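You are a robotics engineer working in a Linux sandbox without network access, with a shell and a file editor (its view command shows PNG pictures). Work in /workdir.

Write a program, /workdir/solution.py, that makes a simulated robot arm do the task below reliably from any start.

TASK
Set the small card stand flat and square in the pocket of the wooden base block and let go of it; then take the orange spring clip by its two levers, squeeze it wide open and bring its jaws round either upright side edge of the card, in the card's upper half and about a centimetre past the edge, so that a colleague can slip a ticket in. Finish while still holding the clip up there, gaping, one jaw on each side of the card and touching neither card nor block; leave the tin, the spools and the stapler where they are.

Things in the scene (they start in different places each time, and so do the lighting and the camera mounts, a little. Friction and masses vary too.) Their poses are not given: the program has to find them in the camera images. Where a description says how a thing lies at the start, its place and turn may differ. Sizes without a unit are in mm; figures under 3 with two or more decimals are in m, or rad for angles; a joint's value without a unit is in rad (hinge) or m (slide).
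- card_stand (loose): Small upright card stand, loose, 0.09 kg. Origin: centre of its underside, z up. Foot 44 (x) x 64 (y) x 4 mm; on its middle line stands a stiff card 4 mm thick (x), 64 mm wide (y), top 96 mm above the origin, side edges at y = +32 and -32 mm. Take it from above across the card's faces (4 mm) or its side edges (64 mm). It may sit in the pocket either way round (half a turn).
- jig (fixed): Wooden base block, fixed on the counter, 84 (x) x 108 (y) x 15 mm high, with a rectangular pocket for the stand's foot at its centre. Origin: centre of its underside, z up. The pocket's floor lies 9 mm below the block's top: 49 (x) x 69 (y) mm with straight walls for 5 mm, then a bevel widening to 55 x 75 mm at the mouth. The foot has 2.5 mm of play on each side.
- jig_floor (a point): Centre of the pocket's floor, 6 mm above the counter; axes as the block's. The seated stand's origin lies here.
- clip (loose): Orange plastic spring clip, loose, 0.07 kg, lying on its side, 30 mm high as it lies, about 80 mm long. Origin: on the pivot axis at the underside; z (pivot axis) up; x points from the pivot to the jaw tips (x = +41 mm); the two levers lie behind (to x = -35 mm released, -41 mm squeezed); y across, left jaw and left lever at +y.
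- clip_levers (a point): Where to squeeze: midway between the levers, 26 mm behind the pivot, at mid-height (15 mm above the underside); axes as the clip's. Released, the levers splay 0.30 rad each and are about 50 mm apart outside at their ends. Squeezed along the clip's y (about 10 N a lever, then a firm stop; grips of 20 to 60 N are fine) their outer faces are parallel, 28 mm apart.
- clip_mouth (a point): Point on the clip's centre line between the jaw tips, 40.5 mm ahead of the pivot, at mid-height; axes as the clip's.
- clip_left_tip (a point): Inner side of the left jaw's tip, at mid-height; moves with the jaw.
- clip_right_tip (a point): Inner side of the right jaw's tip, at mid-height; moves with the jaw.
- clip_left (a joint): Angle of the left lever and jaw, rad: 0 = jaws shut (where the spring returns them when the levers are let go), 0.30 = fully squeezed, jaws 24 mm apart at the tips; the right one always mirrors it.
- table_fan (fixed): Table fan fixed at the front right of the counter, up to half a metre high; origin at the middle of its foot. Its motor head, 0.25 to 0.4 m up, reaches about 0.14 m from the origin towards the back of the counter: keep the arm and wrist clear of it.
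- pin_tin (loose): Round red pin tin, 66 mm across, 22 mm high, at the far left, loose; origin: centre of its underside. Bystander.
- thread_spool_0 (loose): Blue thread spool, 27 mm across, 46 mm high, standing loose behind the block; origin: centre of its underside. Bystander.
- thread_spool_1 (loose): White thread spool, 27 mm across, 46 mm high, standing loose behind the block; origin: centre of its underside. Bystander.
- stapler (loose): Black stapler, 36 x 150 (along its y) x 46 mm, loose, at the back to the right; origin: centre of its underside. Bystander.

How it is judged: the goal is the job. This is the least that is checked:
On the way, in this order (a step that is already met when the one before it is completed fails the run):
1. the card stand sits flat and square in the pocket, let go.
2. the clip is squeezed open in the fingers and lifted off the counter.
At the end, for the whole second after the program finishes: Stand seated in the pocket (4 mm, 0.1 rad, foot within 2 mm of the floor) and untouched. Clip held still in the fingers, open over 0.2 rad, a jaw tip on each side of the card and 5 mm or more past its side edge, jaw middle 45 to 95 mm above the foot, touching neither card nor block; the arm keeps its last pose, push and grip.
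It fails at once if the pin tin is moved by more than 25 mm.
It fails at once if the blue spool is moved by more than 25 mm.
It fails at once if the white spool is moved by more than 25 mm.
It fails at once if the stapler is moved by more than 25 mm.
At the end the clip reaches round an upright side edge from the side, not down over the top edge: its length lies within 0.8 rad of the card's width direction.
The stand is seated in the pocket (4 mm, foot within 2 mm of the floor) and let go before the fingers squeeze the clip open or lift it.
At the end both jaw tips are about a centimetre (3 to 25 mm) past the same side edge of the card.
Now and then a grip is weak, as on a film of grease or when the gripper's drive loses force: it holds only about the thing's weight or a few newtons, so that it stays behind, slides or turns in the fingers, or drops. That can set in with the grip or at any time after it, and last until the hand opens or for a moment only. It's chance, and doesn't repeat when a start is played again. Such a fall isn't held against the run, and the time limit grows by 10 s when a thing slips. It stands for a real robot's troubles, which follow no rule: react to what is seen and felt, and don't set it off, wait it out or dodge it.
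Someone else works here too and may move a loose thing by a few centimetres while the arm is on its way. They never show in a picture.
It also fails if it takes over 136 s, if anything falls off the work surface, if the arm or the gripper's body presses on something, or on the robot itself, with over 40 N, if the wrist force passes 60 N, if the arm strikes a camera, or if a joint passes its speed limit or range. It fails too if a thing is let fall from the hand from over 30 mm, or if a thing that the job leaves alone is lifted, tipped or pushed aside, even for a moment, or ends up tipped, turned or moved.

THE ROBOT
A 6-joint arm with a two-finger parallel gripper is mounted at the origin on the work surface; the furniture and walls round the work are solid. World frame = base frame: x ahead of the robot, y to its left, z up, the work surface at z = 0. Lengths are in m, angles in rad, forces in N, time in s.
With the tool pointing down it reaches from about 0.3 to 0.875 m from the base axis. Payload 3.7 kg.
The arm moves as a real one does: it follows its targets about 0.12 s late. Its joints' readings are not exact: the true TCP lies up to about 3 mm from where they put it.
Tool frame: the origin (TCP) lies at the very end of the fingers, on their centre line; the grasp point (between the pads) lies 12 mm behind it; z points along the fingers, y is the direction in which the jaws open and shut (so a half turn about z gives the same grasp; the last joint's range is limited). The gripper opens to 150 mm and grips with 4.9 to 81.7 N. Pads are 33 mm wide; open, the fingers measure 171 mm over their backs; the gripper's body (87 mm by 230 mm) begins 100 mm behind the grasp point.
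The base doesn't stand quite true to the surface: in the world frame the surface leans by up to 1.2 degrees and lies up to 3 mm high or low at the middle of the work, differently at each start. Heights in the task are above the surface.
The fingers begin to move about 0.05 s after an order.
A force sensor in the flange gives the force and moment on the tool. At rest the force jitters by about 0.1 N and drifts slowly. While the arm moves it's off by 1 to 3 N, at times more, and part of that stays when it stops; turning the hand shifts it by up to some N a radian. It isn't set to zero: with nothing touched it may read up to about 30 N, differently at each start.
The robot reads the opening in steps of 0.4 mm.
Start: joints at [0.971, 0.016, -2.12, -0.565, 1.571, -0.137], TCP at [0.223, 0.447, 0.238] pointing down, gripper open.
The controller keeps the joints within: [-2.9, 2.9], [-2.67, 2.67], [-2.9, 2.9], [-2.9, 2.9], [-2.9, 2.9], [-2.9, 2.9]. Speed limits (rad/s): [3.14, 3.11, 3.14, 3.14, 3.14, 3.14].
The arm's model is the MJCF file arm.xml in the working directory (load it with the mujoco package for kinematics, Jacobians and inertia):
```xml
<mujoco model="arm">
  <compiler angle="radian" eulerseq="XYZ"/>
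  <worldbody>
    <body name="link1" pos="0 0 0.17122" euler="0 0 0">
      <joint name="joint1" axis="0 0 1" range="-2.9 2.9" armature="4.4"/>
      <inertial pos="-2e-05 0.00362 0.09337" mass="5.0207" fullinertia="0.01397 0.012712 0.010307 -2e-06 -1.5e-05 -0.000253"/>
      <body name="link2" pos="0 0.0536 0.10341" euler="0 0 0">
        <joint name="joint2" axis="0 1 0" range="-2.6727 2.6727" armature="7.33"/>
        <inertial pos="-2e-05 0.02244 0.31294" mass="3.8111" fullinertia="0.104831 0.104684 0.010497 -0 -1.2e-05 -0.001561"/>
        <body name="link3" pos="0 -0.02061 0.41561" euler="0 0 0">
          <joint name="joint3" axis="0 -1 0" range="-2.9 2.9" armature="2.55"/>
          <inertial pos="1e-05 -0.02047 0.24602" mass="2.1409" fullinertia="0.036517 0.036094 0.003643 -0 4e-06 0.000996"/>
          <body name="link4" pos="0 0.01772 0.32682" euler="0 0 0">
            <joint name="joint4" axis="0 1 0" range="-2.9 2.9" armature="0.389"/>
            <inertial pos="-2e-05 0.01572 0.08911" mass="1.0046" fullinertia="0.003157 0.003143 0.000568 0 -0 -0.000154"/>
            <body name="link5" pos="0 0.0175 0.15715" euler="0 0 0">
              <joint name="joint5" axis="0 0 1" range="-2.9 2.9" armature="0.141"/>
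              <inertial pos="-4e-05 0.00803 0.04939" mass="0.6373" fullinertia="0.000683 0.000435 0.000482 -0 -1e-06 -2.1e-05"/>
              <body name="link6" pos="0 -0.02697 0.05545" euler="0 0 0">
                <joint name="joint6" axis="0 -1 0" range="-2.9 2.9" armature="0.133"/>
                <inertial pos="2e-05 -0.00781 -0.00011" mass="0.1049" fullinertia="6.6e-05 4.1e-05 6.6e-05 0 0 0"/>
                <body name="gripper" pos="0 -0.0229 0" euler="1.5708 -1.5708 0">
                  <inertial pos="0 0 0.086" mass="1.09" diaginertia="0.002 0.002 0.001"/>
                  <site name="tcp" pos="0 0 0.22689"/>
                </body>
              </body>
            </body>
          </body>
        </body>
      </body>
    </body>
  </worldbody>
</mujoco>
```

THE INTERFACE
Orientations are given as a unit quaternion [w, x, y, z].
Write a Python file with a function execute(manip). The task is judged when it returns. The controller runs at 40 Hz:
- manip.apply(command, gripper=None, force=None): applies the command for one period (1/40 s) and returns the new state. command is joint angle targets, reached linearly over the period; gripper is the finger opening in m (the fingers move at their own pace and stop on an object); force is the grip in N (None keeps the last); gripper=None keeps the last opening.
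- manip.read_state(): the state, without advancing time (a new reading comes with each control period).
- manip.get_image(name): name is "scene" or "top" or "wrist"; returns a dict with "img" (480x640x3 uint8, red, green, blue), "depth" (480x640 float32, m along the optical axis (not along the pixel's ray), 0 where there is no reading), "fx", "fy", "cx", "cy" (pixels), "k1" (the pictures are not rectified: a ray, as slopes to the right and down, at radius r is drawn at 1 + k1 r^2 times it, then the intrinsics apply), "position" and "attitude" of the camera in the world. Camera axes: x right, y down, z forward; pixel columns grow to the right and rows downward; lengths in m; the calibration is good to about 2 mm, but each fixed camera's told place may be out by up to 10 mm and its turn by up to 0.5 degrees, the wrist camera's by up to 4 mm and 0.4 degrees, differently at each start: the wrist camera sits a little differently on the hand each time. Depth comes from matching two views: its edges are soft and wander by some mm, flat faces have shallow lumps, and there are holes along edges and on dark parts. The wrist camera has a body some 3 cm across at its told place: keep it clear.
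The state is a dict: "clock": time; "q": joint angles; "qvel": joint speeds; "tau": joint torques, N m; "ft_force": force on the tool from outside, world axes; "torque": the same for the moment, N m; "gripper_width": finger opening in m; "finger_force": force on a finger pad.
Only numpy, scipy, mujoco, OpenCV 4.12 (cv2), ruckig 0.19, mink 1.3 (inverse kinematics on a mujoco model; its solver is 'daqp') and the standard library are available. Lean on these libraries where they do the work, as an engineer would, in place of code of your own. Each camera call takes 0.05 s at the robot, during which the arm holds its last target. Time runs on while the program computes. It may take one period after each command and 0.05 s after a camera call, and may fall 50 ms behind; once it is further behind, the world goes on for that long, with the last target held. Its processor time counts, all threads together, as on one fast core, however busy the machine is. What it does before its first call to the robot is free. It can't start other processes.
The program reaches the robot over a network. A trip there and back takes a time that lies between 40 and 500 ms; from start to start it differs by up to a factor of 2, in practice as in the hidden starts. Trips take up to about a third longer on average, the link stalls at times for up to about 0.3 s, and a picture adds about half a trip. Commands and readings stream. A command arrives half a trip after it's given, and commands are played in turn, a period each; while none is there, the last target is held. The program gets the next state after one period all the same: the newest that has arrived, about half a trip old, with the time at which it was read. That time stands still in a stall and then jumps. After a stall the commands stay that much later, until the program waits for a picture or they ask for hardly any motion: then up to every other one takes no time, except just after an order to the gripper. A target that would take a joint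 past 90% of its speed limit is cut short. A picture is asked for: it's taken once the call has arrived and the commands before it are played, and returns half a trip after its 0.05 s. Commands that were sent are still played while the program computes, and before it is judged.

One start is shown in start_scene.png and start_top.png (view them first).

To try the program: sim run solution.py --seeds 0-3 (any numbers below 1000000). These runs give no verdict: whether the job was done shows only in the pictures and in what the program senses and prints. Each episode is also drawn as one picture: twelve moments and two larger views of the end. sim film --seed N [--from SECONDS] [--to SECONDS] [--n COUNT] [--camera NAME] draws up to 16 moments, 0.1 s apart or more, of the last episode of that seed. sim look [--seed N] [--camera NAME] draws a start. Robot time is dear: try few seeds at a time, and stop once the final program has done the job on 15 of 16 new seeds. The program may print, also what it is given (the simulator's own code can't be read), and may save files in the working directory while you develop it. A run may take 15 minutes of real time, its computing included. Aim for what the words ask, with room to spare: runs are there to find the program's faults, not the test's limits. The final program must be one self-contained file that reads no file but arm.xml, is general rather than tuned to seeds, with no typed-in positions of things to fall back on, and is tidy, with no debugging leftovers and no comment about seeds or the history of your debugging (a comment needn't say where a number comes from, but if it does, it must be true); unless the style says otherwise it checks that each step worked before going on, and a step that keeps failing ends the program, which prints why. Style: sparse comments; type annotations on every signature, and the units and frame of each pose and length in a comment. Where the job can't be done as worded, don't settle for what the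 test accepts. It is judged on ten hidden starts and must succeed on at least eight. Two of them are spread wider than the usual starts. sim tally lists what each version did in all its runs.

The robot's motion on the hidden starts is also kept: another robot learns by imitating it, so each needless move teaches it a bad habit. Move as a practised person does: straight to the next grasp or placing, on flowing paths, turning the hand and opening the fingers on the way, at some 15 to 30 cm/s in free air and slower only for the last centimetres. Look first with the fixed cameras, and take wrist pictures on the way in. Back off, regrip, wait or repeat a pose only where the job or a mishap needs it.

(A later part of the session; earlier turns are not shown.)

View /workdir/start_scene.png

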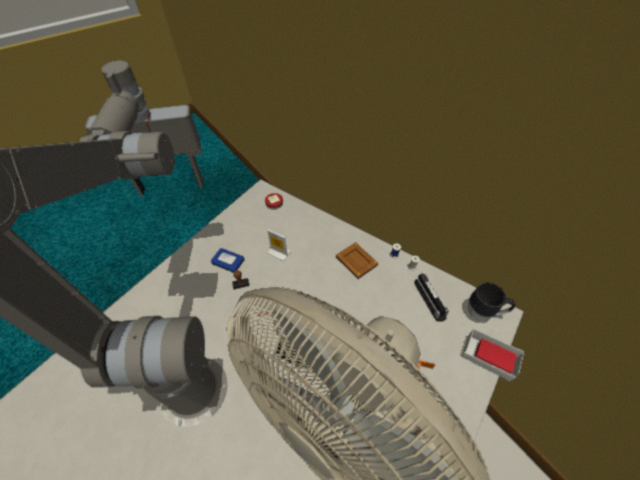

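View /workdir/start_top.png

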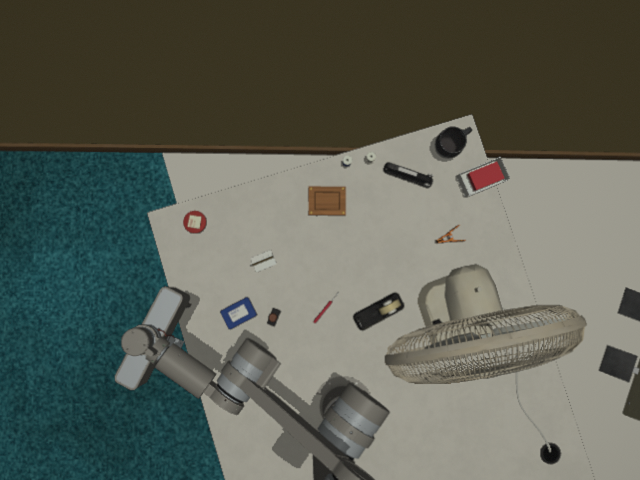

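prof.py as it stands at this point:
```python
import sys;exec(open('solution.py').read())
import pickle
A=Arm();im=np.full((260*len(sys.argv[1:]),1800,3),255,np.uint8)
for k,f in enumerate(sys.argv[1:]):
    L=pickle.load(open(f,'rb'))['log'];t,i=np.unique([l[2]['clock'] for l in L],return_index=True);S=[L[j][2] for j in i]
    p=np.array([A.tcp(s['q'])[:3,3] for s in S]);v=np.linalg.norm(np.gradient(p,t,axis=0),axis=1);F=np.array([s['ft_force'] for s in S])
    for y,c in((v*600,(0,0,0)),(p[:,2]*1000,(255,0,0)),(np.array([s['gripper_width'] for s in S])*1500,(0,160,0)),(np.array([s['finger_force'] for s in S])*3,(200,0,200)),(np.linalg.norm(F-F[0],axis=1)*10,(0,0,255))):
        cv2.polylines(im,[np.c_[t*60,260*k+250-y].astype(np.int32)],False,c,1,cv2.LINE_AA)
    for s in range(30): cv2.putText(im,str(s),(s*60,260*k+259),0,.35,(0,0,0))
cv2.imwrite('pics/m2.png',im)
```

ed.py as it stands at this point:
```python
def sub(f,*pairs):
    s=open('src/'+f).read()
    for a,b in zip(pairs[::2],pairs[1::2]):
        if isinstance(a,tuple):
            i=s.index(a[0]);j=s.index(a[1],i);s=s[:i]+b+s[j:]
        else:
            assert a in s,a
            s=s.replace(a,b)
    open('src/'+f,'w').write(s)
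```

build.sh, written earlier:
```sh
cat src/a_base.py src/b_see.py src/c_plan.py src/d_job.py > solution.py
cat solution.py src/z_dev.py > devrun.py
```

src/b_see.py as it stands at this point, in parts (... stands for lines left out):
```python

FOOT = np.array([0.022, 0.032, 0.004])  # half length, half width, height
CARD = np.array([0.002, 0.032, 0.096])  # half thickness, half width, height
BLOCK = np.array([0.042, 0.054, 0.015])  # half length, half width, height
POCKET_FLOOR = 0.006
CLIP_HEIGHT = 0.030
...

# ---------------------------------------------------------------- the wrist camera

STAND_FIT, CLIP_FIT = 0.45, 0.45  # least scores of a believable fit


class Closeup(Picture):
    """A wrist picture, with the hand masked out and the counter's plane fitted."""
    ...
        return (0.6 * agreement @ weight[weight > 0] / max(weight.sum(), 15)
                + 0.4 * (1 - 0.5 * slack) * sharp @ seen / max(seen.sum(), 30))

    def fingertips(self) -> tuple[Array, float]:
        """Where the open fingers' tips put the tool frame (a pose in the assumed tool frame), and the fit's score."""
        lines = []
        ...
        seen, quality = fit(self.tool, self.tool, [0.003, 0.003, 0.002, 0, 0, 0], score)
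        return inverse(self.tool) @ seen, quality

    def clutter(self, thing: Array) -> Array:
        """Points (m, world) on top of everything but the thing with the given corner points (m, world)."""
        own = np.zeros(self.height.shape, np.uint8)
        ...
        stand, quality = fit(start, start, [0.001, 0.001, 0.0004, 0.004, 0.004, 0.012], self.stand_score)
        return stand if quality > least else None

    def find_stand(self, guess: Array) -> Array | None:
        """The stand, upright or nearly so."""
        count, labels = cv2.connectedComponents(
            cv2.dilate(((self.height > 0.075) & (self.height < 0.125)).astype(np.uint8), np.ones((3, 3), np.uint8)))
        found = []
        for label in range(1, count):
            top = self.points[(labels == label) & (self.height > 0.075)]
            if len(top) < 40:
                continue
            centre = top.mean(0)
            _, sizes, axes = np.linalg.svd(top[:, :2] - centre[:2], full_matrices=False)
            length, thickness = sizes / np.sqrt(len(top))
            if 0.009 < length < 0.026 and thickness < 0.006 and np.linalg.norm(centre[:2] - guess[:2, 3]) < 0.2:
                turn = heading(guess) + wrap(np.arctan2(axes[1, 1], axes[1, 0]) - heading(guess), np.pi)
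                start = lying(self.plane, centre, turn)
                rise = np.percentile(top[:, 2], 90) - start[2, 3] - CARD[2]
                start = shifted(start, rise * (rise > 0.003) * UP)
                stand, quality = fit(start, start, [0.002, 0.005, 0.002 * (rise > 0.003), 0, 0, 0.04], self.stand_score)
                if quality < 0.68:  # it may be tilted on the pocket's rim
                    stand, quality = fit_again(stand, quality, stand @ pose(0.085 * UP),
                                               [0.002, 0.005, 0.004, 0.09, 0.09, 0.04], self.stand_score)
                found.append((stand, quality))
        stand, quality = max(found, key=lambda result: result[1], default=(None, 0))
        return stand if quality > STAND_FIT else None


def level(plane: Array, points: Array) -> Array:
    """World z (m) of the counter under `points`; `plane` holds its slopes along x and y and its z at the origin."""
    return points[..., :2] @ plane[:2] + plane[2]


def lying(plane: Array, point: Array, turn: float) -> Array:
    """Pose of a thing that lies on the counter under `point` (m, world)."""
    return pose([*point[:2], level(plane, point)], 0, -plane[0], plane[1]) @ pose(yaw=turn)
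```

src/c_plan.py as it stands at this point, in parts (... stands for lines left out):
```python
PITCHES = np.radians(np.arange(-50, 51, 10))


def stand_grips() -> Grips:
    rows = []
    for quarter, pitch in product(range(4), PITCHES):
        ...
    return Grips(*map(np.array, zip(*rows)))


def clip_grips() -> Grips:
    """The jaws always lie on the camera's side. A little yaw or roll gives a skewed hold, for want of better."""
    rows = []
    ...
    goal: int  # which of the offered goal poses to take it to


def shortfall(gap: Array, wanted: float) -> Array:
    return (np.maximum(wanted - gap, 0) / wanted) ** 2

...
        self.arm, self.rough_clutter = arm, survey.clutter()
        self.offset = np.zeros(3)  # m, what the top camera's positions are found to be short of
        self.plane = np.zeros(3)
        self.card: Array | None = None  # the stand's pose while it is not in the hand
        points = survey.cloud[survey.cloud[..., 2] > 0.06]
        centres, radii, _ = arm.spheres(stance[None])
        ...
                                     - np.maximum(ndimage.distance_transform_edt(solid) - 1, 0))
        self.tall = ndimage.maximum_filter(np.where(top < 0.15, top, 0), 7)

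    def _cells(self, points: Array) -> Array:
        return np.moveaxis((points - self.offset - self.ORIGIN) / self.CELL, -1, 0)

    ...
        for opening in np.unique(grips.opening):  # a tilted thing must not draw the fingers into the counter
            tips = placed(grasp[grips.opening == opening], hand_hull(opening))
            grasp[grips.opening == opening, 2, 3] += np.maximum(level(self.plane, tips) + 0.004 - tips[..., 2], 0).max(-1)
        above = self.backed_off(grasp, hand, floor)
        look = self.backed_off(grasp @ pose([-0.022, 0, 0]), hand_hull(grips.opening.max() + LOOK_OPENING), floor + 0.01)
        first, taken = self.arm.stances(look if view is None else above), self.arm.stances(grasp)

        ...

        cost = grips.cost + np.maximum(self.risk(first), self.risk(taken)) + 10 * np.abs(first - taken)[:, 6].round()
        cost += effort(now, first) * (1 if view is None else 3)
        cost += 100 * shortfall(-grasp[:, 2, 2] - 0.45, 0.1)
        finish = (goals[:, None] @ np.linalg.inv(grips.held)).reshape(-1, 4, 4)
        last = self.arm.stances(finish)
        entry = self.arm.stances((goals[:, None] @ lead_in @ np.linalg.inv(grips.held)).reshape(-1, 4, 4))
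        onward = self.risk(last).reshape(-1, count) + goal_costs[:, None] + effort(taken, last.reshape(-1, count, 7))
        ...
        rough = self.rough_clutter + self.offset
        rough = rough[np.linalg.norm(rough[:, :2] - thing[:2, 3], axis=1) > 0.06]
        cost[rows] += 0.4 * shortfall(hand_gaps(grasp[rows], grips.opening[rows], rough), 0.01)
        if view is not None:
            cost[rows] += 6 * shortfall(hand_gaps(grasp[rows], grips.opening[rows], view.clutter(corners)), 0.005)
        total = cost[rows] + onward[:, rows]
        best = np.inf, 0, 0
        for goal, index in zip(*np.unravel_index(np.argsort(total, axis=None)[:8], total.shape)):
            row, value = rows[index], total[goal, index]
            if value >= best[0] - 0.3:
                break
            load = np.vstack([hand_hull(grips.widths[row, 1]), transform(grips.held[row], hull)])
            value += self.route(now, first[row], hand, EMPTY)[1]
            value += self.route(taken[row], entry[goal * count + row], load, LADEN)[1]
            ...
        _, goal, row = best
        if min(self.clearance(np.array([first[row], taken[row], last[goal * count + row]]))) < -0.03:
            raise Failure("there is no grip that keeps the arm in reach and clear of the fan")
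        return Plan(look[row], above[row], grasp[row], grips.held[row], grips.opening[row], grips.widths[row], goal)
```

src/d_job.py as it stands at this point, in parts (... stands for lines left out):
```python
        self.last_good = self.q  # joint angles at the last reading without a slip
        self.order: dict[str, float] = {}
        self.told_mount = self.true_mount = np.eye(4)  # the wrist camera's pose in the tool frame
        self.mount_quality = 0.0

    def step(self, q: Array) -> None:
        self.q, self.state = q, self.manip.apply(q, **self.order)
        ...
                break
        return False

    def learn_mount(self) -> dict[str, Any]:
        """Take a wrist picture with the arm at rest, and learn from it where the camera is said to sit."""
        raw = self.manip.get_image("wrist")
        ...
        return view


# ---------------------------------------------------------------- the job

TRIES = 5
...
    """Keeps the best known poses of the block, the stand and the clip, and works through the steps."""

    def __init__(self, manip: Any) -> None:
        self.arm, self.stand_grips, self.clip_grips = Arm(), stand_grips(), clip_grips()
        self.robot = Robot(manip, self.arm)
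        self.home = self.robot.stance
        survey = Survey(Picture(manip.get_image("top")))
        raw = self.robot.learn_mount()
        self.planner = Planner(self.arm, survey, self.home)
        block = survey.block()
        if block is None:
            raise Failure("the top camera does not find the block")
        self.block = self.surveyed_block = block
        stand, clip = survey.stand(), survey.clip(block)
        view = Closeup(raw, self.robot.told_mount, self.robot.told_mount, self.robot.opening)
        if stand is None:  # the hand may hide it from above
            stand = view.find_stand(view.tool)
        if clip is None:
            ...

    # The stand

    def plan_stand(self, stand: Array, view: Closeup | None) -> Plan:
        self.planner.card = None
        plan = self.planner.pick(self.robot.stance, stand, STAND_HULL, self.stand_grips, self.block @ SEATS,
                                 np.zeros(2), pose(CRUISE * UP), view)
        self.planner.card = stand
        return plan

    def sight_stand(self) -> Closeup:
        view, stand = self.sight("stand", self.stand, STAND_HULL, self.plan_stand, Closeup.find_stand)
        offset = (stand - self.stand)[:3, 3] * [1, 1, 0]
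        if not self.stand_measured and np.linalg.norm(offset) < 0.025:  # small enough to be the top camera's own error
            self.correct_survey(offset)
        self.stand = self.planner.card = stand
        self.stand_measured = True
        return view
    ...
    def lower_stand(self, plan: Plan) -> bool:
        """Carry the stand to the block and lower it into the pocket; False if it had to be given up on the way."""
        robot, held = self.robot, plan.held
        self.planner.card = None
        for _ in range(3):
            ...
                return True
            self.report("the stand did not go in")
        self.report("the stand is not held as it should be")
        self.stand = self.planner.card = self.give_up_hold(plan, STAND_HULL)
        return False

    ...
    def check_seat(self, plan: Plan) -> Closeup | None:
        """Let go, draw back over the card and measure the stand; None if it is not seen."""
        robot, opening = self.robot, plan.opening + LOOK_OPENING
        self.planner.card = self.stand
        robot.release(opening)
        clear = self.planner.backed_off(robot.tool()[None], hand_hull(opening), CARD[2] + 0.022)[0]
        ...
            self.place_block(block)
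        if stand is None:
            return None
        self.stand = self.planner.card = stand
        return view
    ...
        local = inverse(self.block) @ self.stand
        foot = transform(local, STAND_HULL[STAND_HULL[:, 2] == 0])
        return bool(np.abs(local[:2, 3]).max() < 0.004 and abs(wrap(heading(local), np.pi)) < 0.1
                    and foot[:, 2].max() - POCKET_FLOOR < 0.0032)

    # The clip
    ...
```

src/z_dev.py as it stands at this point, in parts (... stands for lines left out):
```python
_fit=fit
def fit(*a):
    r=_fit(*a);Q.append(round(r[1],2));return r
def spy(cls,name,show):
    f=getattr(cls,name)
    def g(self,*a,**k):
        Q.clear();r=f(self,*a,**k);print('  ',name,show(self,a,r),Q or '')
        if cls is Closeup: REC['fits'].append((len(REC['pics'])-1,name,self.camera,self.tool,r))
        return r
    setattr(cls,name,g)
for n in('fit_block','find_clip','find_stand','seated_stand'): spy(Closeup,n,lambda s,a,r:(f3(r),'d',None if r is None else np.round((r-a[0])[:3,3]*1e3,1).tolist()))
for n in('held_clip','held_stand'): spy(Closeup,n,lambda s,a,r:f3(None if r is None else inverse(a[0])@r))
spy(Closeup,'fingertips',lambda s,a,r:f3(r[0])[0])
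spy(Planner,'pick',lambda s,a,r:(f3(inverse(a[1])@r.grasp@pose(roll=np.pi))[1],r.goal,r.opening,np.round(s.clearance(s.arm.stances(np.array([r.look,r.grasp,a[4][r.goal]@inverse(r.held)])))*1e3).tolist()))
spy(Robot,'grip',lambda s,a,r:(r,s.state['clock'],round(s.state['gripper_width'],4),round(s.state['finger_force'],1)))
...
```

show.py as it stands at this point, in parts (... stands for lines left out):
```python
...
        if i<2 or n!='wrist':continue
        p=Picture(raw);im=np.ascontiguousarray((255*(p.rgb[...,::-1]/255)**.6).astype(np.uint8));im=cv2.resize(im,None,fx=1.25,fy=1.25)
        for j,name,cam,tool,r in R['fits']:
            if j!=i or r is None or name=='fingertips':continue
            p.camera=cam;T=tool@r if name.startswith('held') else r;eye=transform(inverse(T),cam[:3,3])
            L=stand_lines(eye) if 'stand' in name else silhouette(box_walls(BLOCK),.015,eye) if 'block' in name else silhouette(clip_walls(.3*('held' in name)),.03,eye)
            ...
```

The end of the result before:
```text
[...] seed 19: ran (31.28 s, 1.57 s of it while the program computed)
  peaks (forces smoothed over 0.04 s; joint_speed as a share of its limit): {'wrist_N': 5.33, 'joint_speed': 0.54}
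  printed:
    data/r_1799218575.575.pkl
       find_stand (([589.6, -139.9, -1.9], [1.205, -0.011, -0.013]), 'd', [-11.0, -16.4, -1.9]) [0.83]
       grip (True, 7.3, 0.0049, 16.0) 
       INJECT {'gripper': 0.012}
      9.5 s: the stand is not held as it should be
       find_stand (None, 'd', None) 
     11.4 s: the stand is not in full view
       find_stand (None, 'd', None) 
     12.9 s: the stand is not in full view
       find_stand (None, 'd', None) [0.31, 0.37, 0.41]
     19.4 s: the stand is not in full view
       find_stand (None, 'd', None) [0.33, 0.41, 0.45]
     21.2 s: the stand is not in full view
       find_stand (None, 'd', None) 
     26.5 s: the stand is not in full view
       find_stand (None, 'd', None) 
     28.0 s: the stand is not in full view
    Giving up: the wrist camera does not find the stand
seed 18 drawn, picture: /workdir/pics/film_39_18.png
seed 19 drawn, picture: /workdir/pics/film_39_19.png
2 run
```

```bash
cd /workdir; python show.py data/r_1799218575.612.pkl data/r_1799218575.575.pkl data/r_1799218477.280.pkl data/r_1799218477.355.pkl; python prof.py data/r_1799218477.280.pkl data/r_1799218477.355.pkl
```

View /workdir/pics/m.png

View /workdir/pics/m2.png

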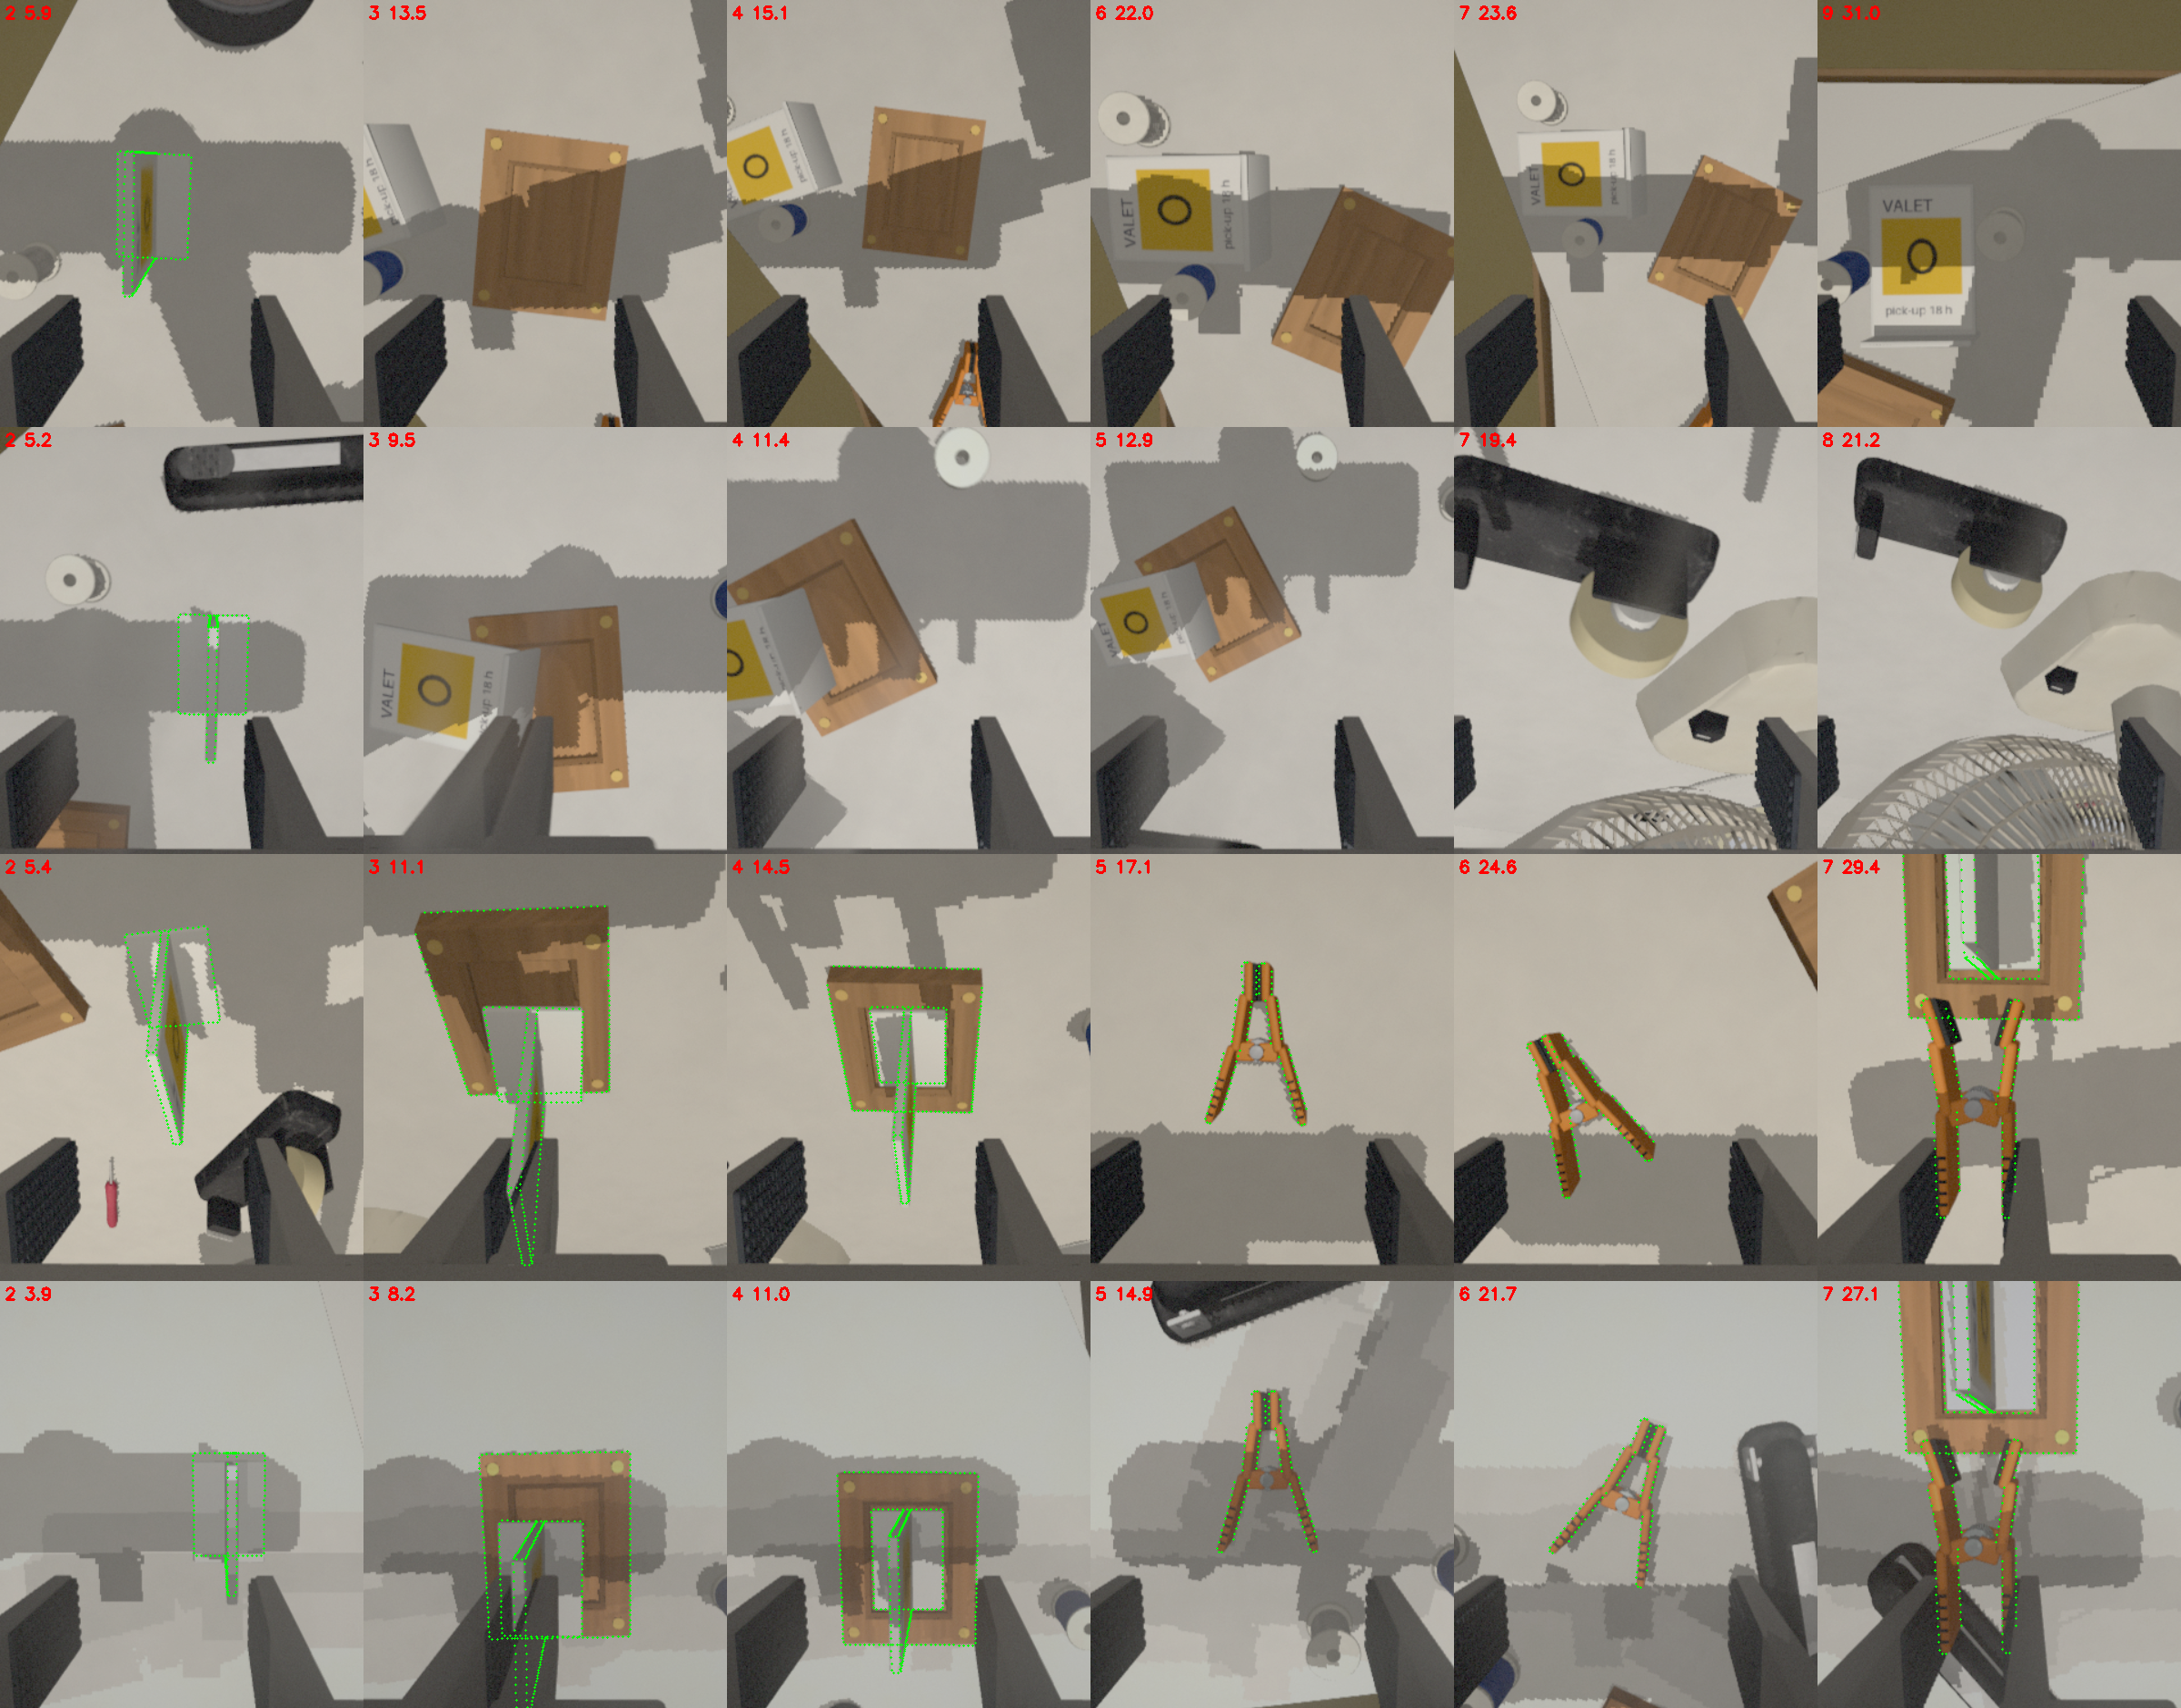

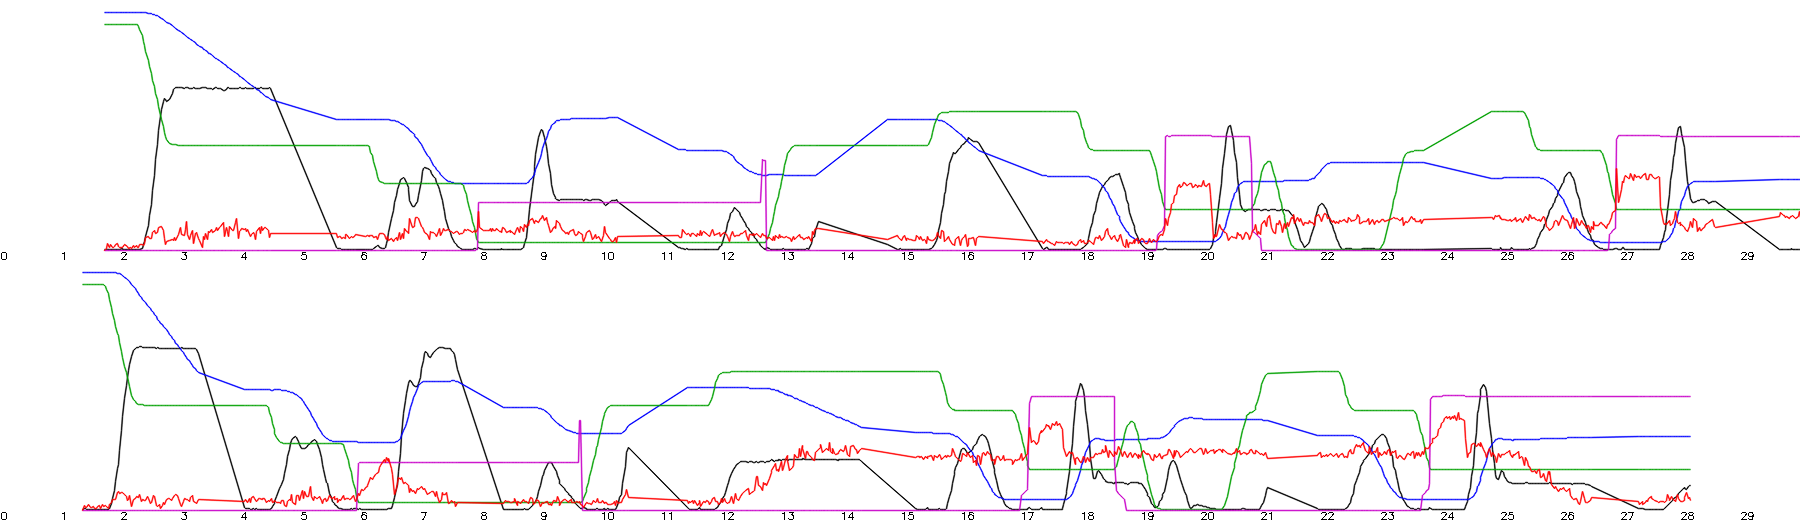

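```bash
cd /workdir; python - <<'E'
from ed import sub
sub('b_see.py',
("    def fingertips","    def clutter(self, thing"),'''    def fingertip_score(self) -> Score:
        """Rates poses, in the assumed tool frame, by how well they outline the open fingers' dark tips."""
        lines = []
        for side in (1, -1):
            pad, end = side * self.opening / 2, -0.0025
            lines += [([0.012, pad, end], [-0.012, pad, end], [0, -side, 0])]
            lines += [([0.0147, pad + side * 0.004, end], [0.0147, pad + side * 0.0095, end], [1, 0, 0])] * 2
        edges = trace(lines, 0.001)

        def score(poses: Array, current: Array, slack: float) -> Array:
            steps = self.edge_steps(self.shade, edges, self.tool @ poses, self.tool @ current, 2 * slack)
            return np.tanh(-steps / 0.8).mean(-1)
        return score

''',
("    def find_stand","def level("),'''    def find_stand(self, guess: Array) -> Array | None:
        found = self._upright_stands(guess)
        if all(quality < STAND_SURE for _, quality in found):
            found += self._fallen_stands()
        stand, quality = max(found, key=lambda result: result[1], default=(None, 0))
        return stand if quality > STAND_SURE else None

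    def _upright_stands(self, guess: Array) -> list[tuple[Array, float]]:
        """Fits to every pale, thin ridge as high as the card's top."""
        high = (self.height > 0.075) & (self.height < 0.125) & (self.colour[::2, ::2, 1] > 0.35)
        count, labels = cv2.connectedComponents(cv2.dilate(high.astype(np.uint8), np.ones((3, 3), np.uint8)))
        found = []
        for label in range(1, count):
            top = self.points[(labels == label) & high]
            if len(top) < 40:
                continue
            centre = top.mean(0)
            _, sizes, axes = np.linalg.svd(top[:, :2] - centre[:2], full_matrices=False)
            length, thickness = sizes / np.sqrt(len(top))
            if not (0.009 < length < 0.026 and thickness < 0.006):
                continue
            turn = heading(guess) + wrap(np.arctan2(axes[1, 1], axes[1, 0]) - heading(guess), np.pi)
            start = lying(self.plane, centre, turn)
            rise = np.percentile(top[:, 2], 90) - start[2, 3] - CARD[2]
            raised = rise > 0.003
            start = shifted(start, raised * rise * UP)
            stand, quality = fit(start, start, [0.002, 0.005, 0.002 * raised, 0, 0, 0.04], self.stand_score)
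            if quality < 0.68:  # it may be tilted on the pocket's rim
                stand, quality = fit_again(stand, quality, stand @ pose(0.085 * UP),
                                           [0.002, 0.005, 0.004, 0.09, 0.09, 0.04], self.stand_score)
            found.append((stand, quality))
        return found

    def _fallen_stands(self) -> list[tuple[Array, float]]:
        """Fits to the yellow square printed on the card, one for each way the square may be turned."""
        red, green, blue = np.moveaxis(self.colour[::2, ::2], -1, 0)
        yellow = (green > 1.9 * blue) & (green > 0.74 * red) & (self.height > 0.004) & (self.height < 0.06)
        labels, count = ndimage.label(ndimage.binary_opening(yellow))
        square = self.points[labels == 1 + np.bincount(labels.ravel(), minlength=2)[1:].argmax()]
        if len(square) < 150:
            return []
        axes = np.linalg.svd(square - square.mean(0), full_matrices=False)[2]
        normal = axes[2] * np.sign(axes[2, 2])
        face = pose(square.mean(0))
        face[:3, :3] = np.c_[normal, axes[0], np.cross(normal, axes[0])]
        middle, _, degrees = cv2.minAreaRect(np.float32(1000 * transform(inverse(face), square)[:, 1:]))
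        face = face @ pose([-CARD[0], *np.array(middle) / 1000], roll=np.radians(degrees))
        starts = [face @ pose(roll=quarter * np.pi / 2) @ pose(-PRINT_HEIGHT * UP) for quarter in range(4)]
        return [fit(start, face, [0.001, 0.003, 0.004, 0.04, 0.03, 0.03], self.stand_score) for start in starts]


''',
"STAND_FIT, CLIP_FIT = 0.45, 0.45  # least scores of a believable fit\n","STAND_FIT, CLIP_FIT = 0.45, 0.45  # least scores of a believable fit\nSTAND_SURE = 0.56  # the same for a stand that could be anywhere\n",
"BLOCK = np.array","PRINT_HEIGHT = 0.054  # middle of the yellow square on the card\nBLOCK = np.array")
sub('c_plan.py',
("def stand_grips","def clip_grips"),'''def stand_grips(fallen: bool) -> Grips:
    """An upright stand is taken near the card's top; a fallen one by its side edges, near the foot."""
    ways = product((0, 2), np.radians([-60, -50, -40, 40, 50, 60])) if fallen else product(range(4), PITCHES)
    rows = []
    for quarter, pitch in ways:
        tool = pinch([0, 0, 0.040 if fallen else CARD[2] - 0.019], quarter * np.pi / 2, pitch)
        by_edges = quarter % 2 == 0
        width = 2 * CARD[1 if by_edges else 0]
        opening = width + (0.016 if fallen else 0.028 if by_edges else 0.040)
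        hides_foot = 0.7 * max(0.0, -pitch)
        rows.append((tool, inverse(tool), opening, (width - 0.002, width + 0.003),
                     lean_cost(pitch) + hides_foot + 1.0 * by_edges))
    return Grips(*map(np.array, zip(*rows)))


''',
"        above = self.backed_off(grasp, hand, floor)\n","        held = np.linalg.inv(grasp) @ thing @ grips.tool @ grips.held\n        above = self.backed_off(grasp, hand, floor)\n",
"np.linalg.inv(grips.held)","np.linalg.inv(held)","transform(grips.held[row], hull)","transform(held[row], hull)","grasp[row], grips.held[row]","grasp[row], held[row]",
"cost += 100 * shortfall(-grasp[:, 2, 2] - 0.45, 0.1)","cost += 20 * shortfall(-grasp[:, 2, 2] - 0.4, 0.15)  # nearly level, the hand would sweep the counter",
'''        if view is not None:
            cost[rows] += 6 * shortfall(hand_gaps(grasp[rows], grips.opening[rows], view.clutter(corners)), 0.005)
''','''        room = np.ones(count)
        if view is not None:
            room[rows] = hand_gaps(grasp[rows], grips.opening[rows], view.clutter(corners))
        cost += 6 * shortfall(room, 0.005)
''',
"        return Plan(","        if room[row] < -0.004:\n            raise Failure(\"there is no room for the fingers beside the thing\")\n        return Plan(",
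'''    def _cells(''','''    def mark_card(self, stand: Array | None) -> None:
        """Note where the card stands; a stand that is in the hand or has fallen over is in nobody's way."""
        self.card = stand if stand is not None and is_upright(stand) else None

    def _cells(''',
"def shortfall(","def is_upright(thing: Array) -> bool:\n    return bool(thing[2, 2] > 0.8)\n\n\ndef shortfall(",
"  # the stand's pose while it is not in the hand","")
sub('d_job.py',
"        self.mount_quality = 0.0\n","        self.fingertip_scores: list[Score] = []\n",
("    def learn_mount","# ---------------------------------------------------------------- the job"),'''    def first_look(self) -> Closeup:
        """A wrist picture with the arm at rest, which also shows where the camera is said to sit."""
        raw = self.manip.get_image("wrist")
        self.told_mount = inverse(self.arm.tcp(self.state["q"])) @ Picture(raw).camera
        view = Closeup(raw, self.told_mount, self.told_mount, self.opening)
        self.fingertip_scores = [view.fingertip_score()]
        return view

    def look(self) -> Closeup:
        """A wrist picture. The first few with open fingers serve to correct the camera's place on the hand."""
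        raw = self.manip.get_image("wrist")
        self.state = self.manip.read_state()
        opening = self.state["gripper_width"]
        if self.holding is None and abs(opening - self.opening) < 0.001 and len(self.fingertip_scores) < 4:
            self.fingertip_scores.append(Closeup(raw, self.told_mount, self.told_mount, opening).fingertip_score())
            error, _ = fit(np.eye(4), np.eye(4), [0.003, 0.003, 0.002, 0, 0, 0],
                           lambda *trial: np.mean([score(*trial) for score in self.fingertip_scores], 0))
            self.true_mount = inverse(error) @ self.told_mount
        return Closeup(raw, self.told_mount, self.true_mount, opening)


''',
"        raw = self.robot.learn_mount()\n","        view = self.robot.first_look()\n",
"        view = Closeup(raw, self.robot.told_mount, self.robot.told_mount, self.robot.opening)\n","",
"self.arm, self.stand_grips, self.clip_grips = Arm(), stand_grips(), clip_grips()","self.arm, self.clip_grips = Arm(), clip_grips()",
("    def plan_stand","    def sight_stand"),'''    def place_stand(self, stand: Array) -> None:
        self.stand = stand
        self.planner.mark_card(stand)

    def plan_stand(self, stand: Array, view: Closeup | None) -> Plan:
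        self.planner.mark_card(None)
        plan = self.planner.pick(self.robot.stance, stand, STAND_HULL, stand_grips(not is_upright(stand)),
                                 self.block @ SEATS, np.zeros(2), pose(CRUISE * UP), view)
        self.planner.mark_card(stand)
        return plan

''',
"self.stand = self.planner.card = stand","self.place_stand(stand)",
"self.stand = self.planner.card = self.give_up_hold(plan, STAND_HULL)","self.place_stand(self.give_up_hold(plan, STAND_HULL))",
"self.planner.card = None","self.planner.mark_card(None)","self.planner.card = self.stand","self.planner.mark_card(self.stand)",
"and foot[:, 2].max() - POCKET_FLOOR < 0.0032)","and is_upright(local) and foot[:, 2].max() - POCKET_FLOOR < 0.0032)")
s=open('src/z_dev.py').read().replace("spy(Closeup,'fingertips',lambda s,a,r:f3(r[0])[0])","spy(Robot,'look',lambda s,a,r:f3(s.told_mount@inverse(s.true_mount))[0] if Q else '')").replace("print('  ',name,show(self,a,r),Q or '')","(name=='look' and not Q) or print('  ',name,show(self,a,r),Q or '')");open('src/z_dev.py','w').write(s)
E
sh build.sh; cat > t11.py <<'E'
exec(open('devrun.py').read().replace("spy(cls,name,show):\n","spy(cls,name,show):\n    return\n"))
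import glob
A=Arm()
for f in sorted(glob.glob('data/r_*'))[4:]:
    R=pickle.load(open(f,'rb'));M=inverse(A.tcp(R['pics'][1][2]['q']))@Picture(R['pics'][1][1]).camera
    S=[];o=[]
    for n,raw,st in R['pics']:
        w=st['gripper_width']
        if n=='wrist' and w>.068 and len(S)<4:
            S.append(Closeup(raw,M,M,w).fingertip_score())
            if len(S)>1:
                e,q=fit(np.eye(4),np.eye(4),[.003,.003,.002,0,0,0],lambda *t:np.mean([s(*t) for s in S],0));o.append(f3(e)[0])
    i,_,cam,tool,r=[x for x in R['fits'] if x[1]=='find_stand'][0];Q.clear()
    s=Closeup(R['pics'][i][1],M,inverse(e)@M,R['pics'][i][2]['gripper_width']).find_stand(r)
    print(f[-11:],*o,'old',[f3(x[4][0])[0] for x in R['fits'] if x[1]=='fingertips'],Q)
for f in ['data/r_1799218575.612.pkl','data/r_1799218575.575.pkl']:
    R=pickle.load(open(f,'rb'));F=[]
    for i,n,cam,tool,r in R['fits']:
        if n=='find_stand':
            Q.clear();s=Closeup(R['pics'][i][1],M,inverse(tool)@cam,R['pics'][i][2]['gripper_width']).find_stand(np.eye(4));print(i,f3(s),Q);F.append((i,n,cam,tool,s))
    R['fits']=F;pickle.dump(R,open('data/x'+f[-7:],'wb'))
E
python t11.py; python show.py data/x612.pkl data/x575.pkl
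```

View /workdir/pics/m.png

```text
145.584.pkl [-0.3, -2.5, -0.8] [-0.3, -2.5, -0.8] [-0.3, -2.5, -0.9] old [[-0.4, -2.5, -1.1]] [0.77]
146.192.pkl [4.3, 1.4, 1.3] [4.3, 1.3, 1.2] [4.3, 1.3, 1.2] old [[4.6, 1.2, 0.4]] [0.75]
146.332.pkl [0.6, 1.3, -2.6] [0.7, 1.4, -2.7] [0.8, 1.4, -2.9] old [[0.7, 1.3, -2.2]] [0.75]
146.405.pkl [2.1, 0.2, 2.7] [2.1, 0.3, 2.5] [2.1, 0.3, 2.5] old [[2.2, 0.2, 2.2]] [0.84]
199.531.pkl [0.9, -0.6, -1.1] [0.8, -0.6, -1.1] [0.8, -0.7, -1.1] old [[0.9, -0.7, -1.4]] [0.7]
201.182.pkl [-0.0, -0.8, -0.3] [-0.1, -0.8, -0.2] [0.1, -0.8, -0.5] old [[0.1, -0.9, -0.3]] [0.78]
205.181.pkl [1.6, 2.0, -1.3] [1.6, 2.0, -1.3] [1.6, 2.0, -1.3] old [[1.7, 2.1, -2.0], [0.6, 0.1, -1.8], [-0.0, -0.1, 0.5]] [0.76]
225.760.pkl [-0.8, -2.4, 1.6] [-0.7, -2.5, 1.5] [-0.8, -2.5, 1.6] old [[-0.6, -2.4, 1.1]] [0.8]
563.703.pkl [1.3, 0.2, -1.5] [1.1, 0.2, -1.3] [1.1, 0.2, -1.2] old [[1.4, 0.2, -2.3]] [0.68]
666.240.pkl [0.6, 1.3, -2.6] [0.9, 1.4, -3.1] [0.8, 1.4, -2.9] old [[0.7, 1.3, -2.2]] [0.75]
725.675.pkl [-0.8, -2.4, 1.6] [-0.5, -2.5, 1.4] [-0.6, -2.5, 1.5] old [[-0.6, -2.5, 1.1]] [0.81]
009.928.pkl [1.1, 0.2, -1.5] [0.9, 0.1, -1.3] [0.9, 0.2, -1.3] old [[1.4, 0.2, -2.2]] [0.69]
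010.576.pkl [2.3, -0.3, -2.4] [2.3, -0.3, -2.6] [2.3, -0.3, -2.5] old [[2.5, -0.3, -3.0]] [0.72]
145.452.pkl [1.3, 2.6, -1.5] [1.5, 2.5, -1.8] [1.5, 2.5, -1.6] old [[1.4, 2.4, -1.5], [0.2, 0.1, -0.4], [-0.1, 0.0, 0.2]] [0.75]
145.493.pkl [-0.1, 1.1, -0.9] [-0.2, 1.1, -0.9] [-0.1, 1.1, -0.9] old [[-0.1, 1.1, -1.2]] [0.83]
381.563.pkl [1.5, -3.5, -2.7] [1.5, -3.5, -2.6] [1.5, -3.5, -2.7] old [[1.3, -3.9, -1.8], [0.2, 0.3, -1.0]] [0.77, 0.42, 0.57, 0.59]
477.280.pkl [-0.1, -0.8, -1.6] [2.2, -0.7, -1.0] [2.9, -0.5, -1.4] old [[-1.2, -1.7, 2.3], [4.5, 1.4, -4.0]] [0.76]
477.355.pkl [-0.9, -0.2, -2.2] [-0.9, -0.3, -2.2] [-0.9, -0.2, -2.2] old [[-0.9, -0.3, -2.5]] [0.8]
575.575.pkl [0.6, -1.7, -0.2] [0.6, -1.8, -0.0] [0.8, -1.7, -0.2] old [[0.7, -1.8, -0.5]] [0.82]
575.612.pkl [-1.5, 0.9, -2.2] [-1.4, 0.9, -1.8] [-1.3, 0.9, -2.4] old [[-1.1, 0.8, -2.8]] [0.63, 0.64, 0.56]
2 ([685.4, -181.7, 4.7], [0.819, -0.011, -0.014]) [0.63, 0.64, 0.56]
3 ([638.1, -52.8, 28.9], [0.015, -1.364, 3.136]) [0.68, 0.52, 0.48, 0.57]
4 ([636.9, -52.3, 28.4], [0.071, -1.388, 3.057]) [0.66, 0.53, 0.56, 0.52]
6 ([638.0, -52.9, 28.3], [0.067, -1.367, 3.095]) [0.62, 0.6, 0.49, 0.74]
7 ([638.5, -53.6, 28.5], [0.095, -1.369, 3.069]) [0.72, 0.5, 0.6, 0.57]
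9 ([636.2, -55.2, 27.7], [0.107, -1.373, 3.058]) [0.73, 0.59, 0.78, 0.59]
10 None [0.52, 0.45, 0.44, 0.42]
11 ([639.2, -53.7, 27.3], [0.11, -1.376, 3.025]) [0.38, 0.29, 0.3, 0.77, 0.55, 0.68, 0.51]
13 ([638.1, -53.4, 28.5], [0.044, -1.364, 3.119]) [0.74, 0.59, 0.6, 0.64]
14 ([638.3, -53.7, 28.9], [0.035, -1.359, 3.132]) [0.56, 0.58, 0.56, 0.72]
16 None []
17 None [0.36, 0.44, 0.46]
2 ([589.6, -140.0, -1.8], [1.205, -0.011, -0.013]) [0.83]
4 ([488.7, 22.6, 30.0], [2.52, -1.258, 3.106]) [0.61, 0.51, 0.65, 0.73]
5 ([488.6, 21.9, 29.0], [2.511, -1.28, 3.086]) [0.49, 0.5, 0.49, 0.7]
7 None [0.3, 0.4, 0.43]
8 None [0.34, 0.43, 0.43, 0.21, 0.22, 0.23]
10 None []
11 None []
```

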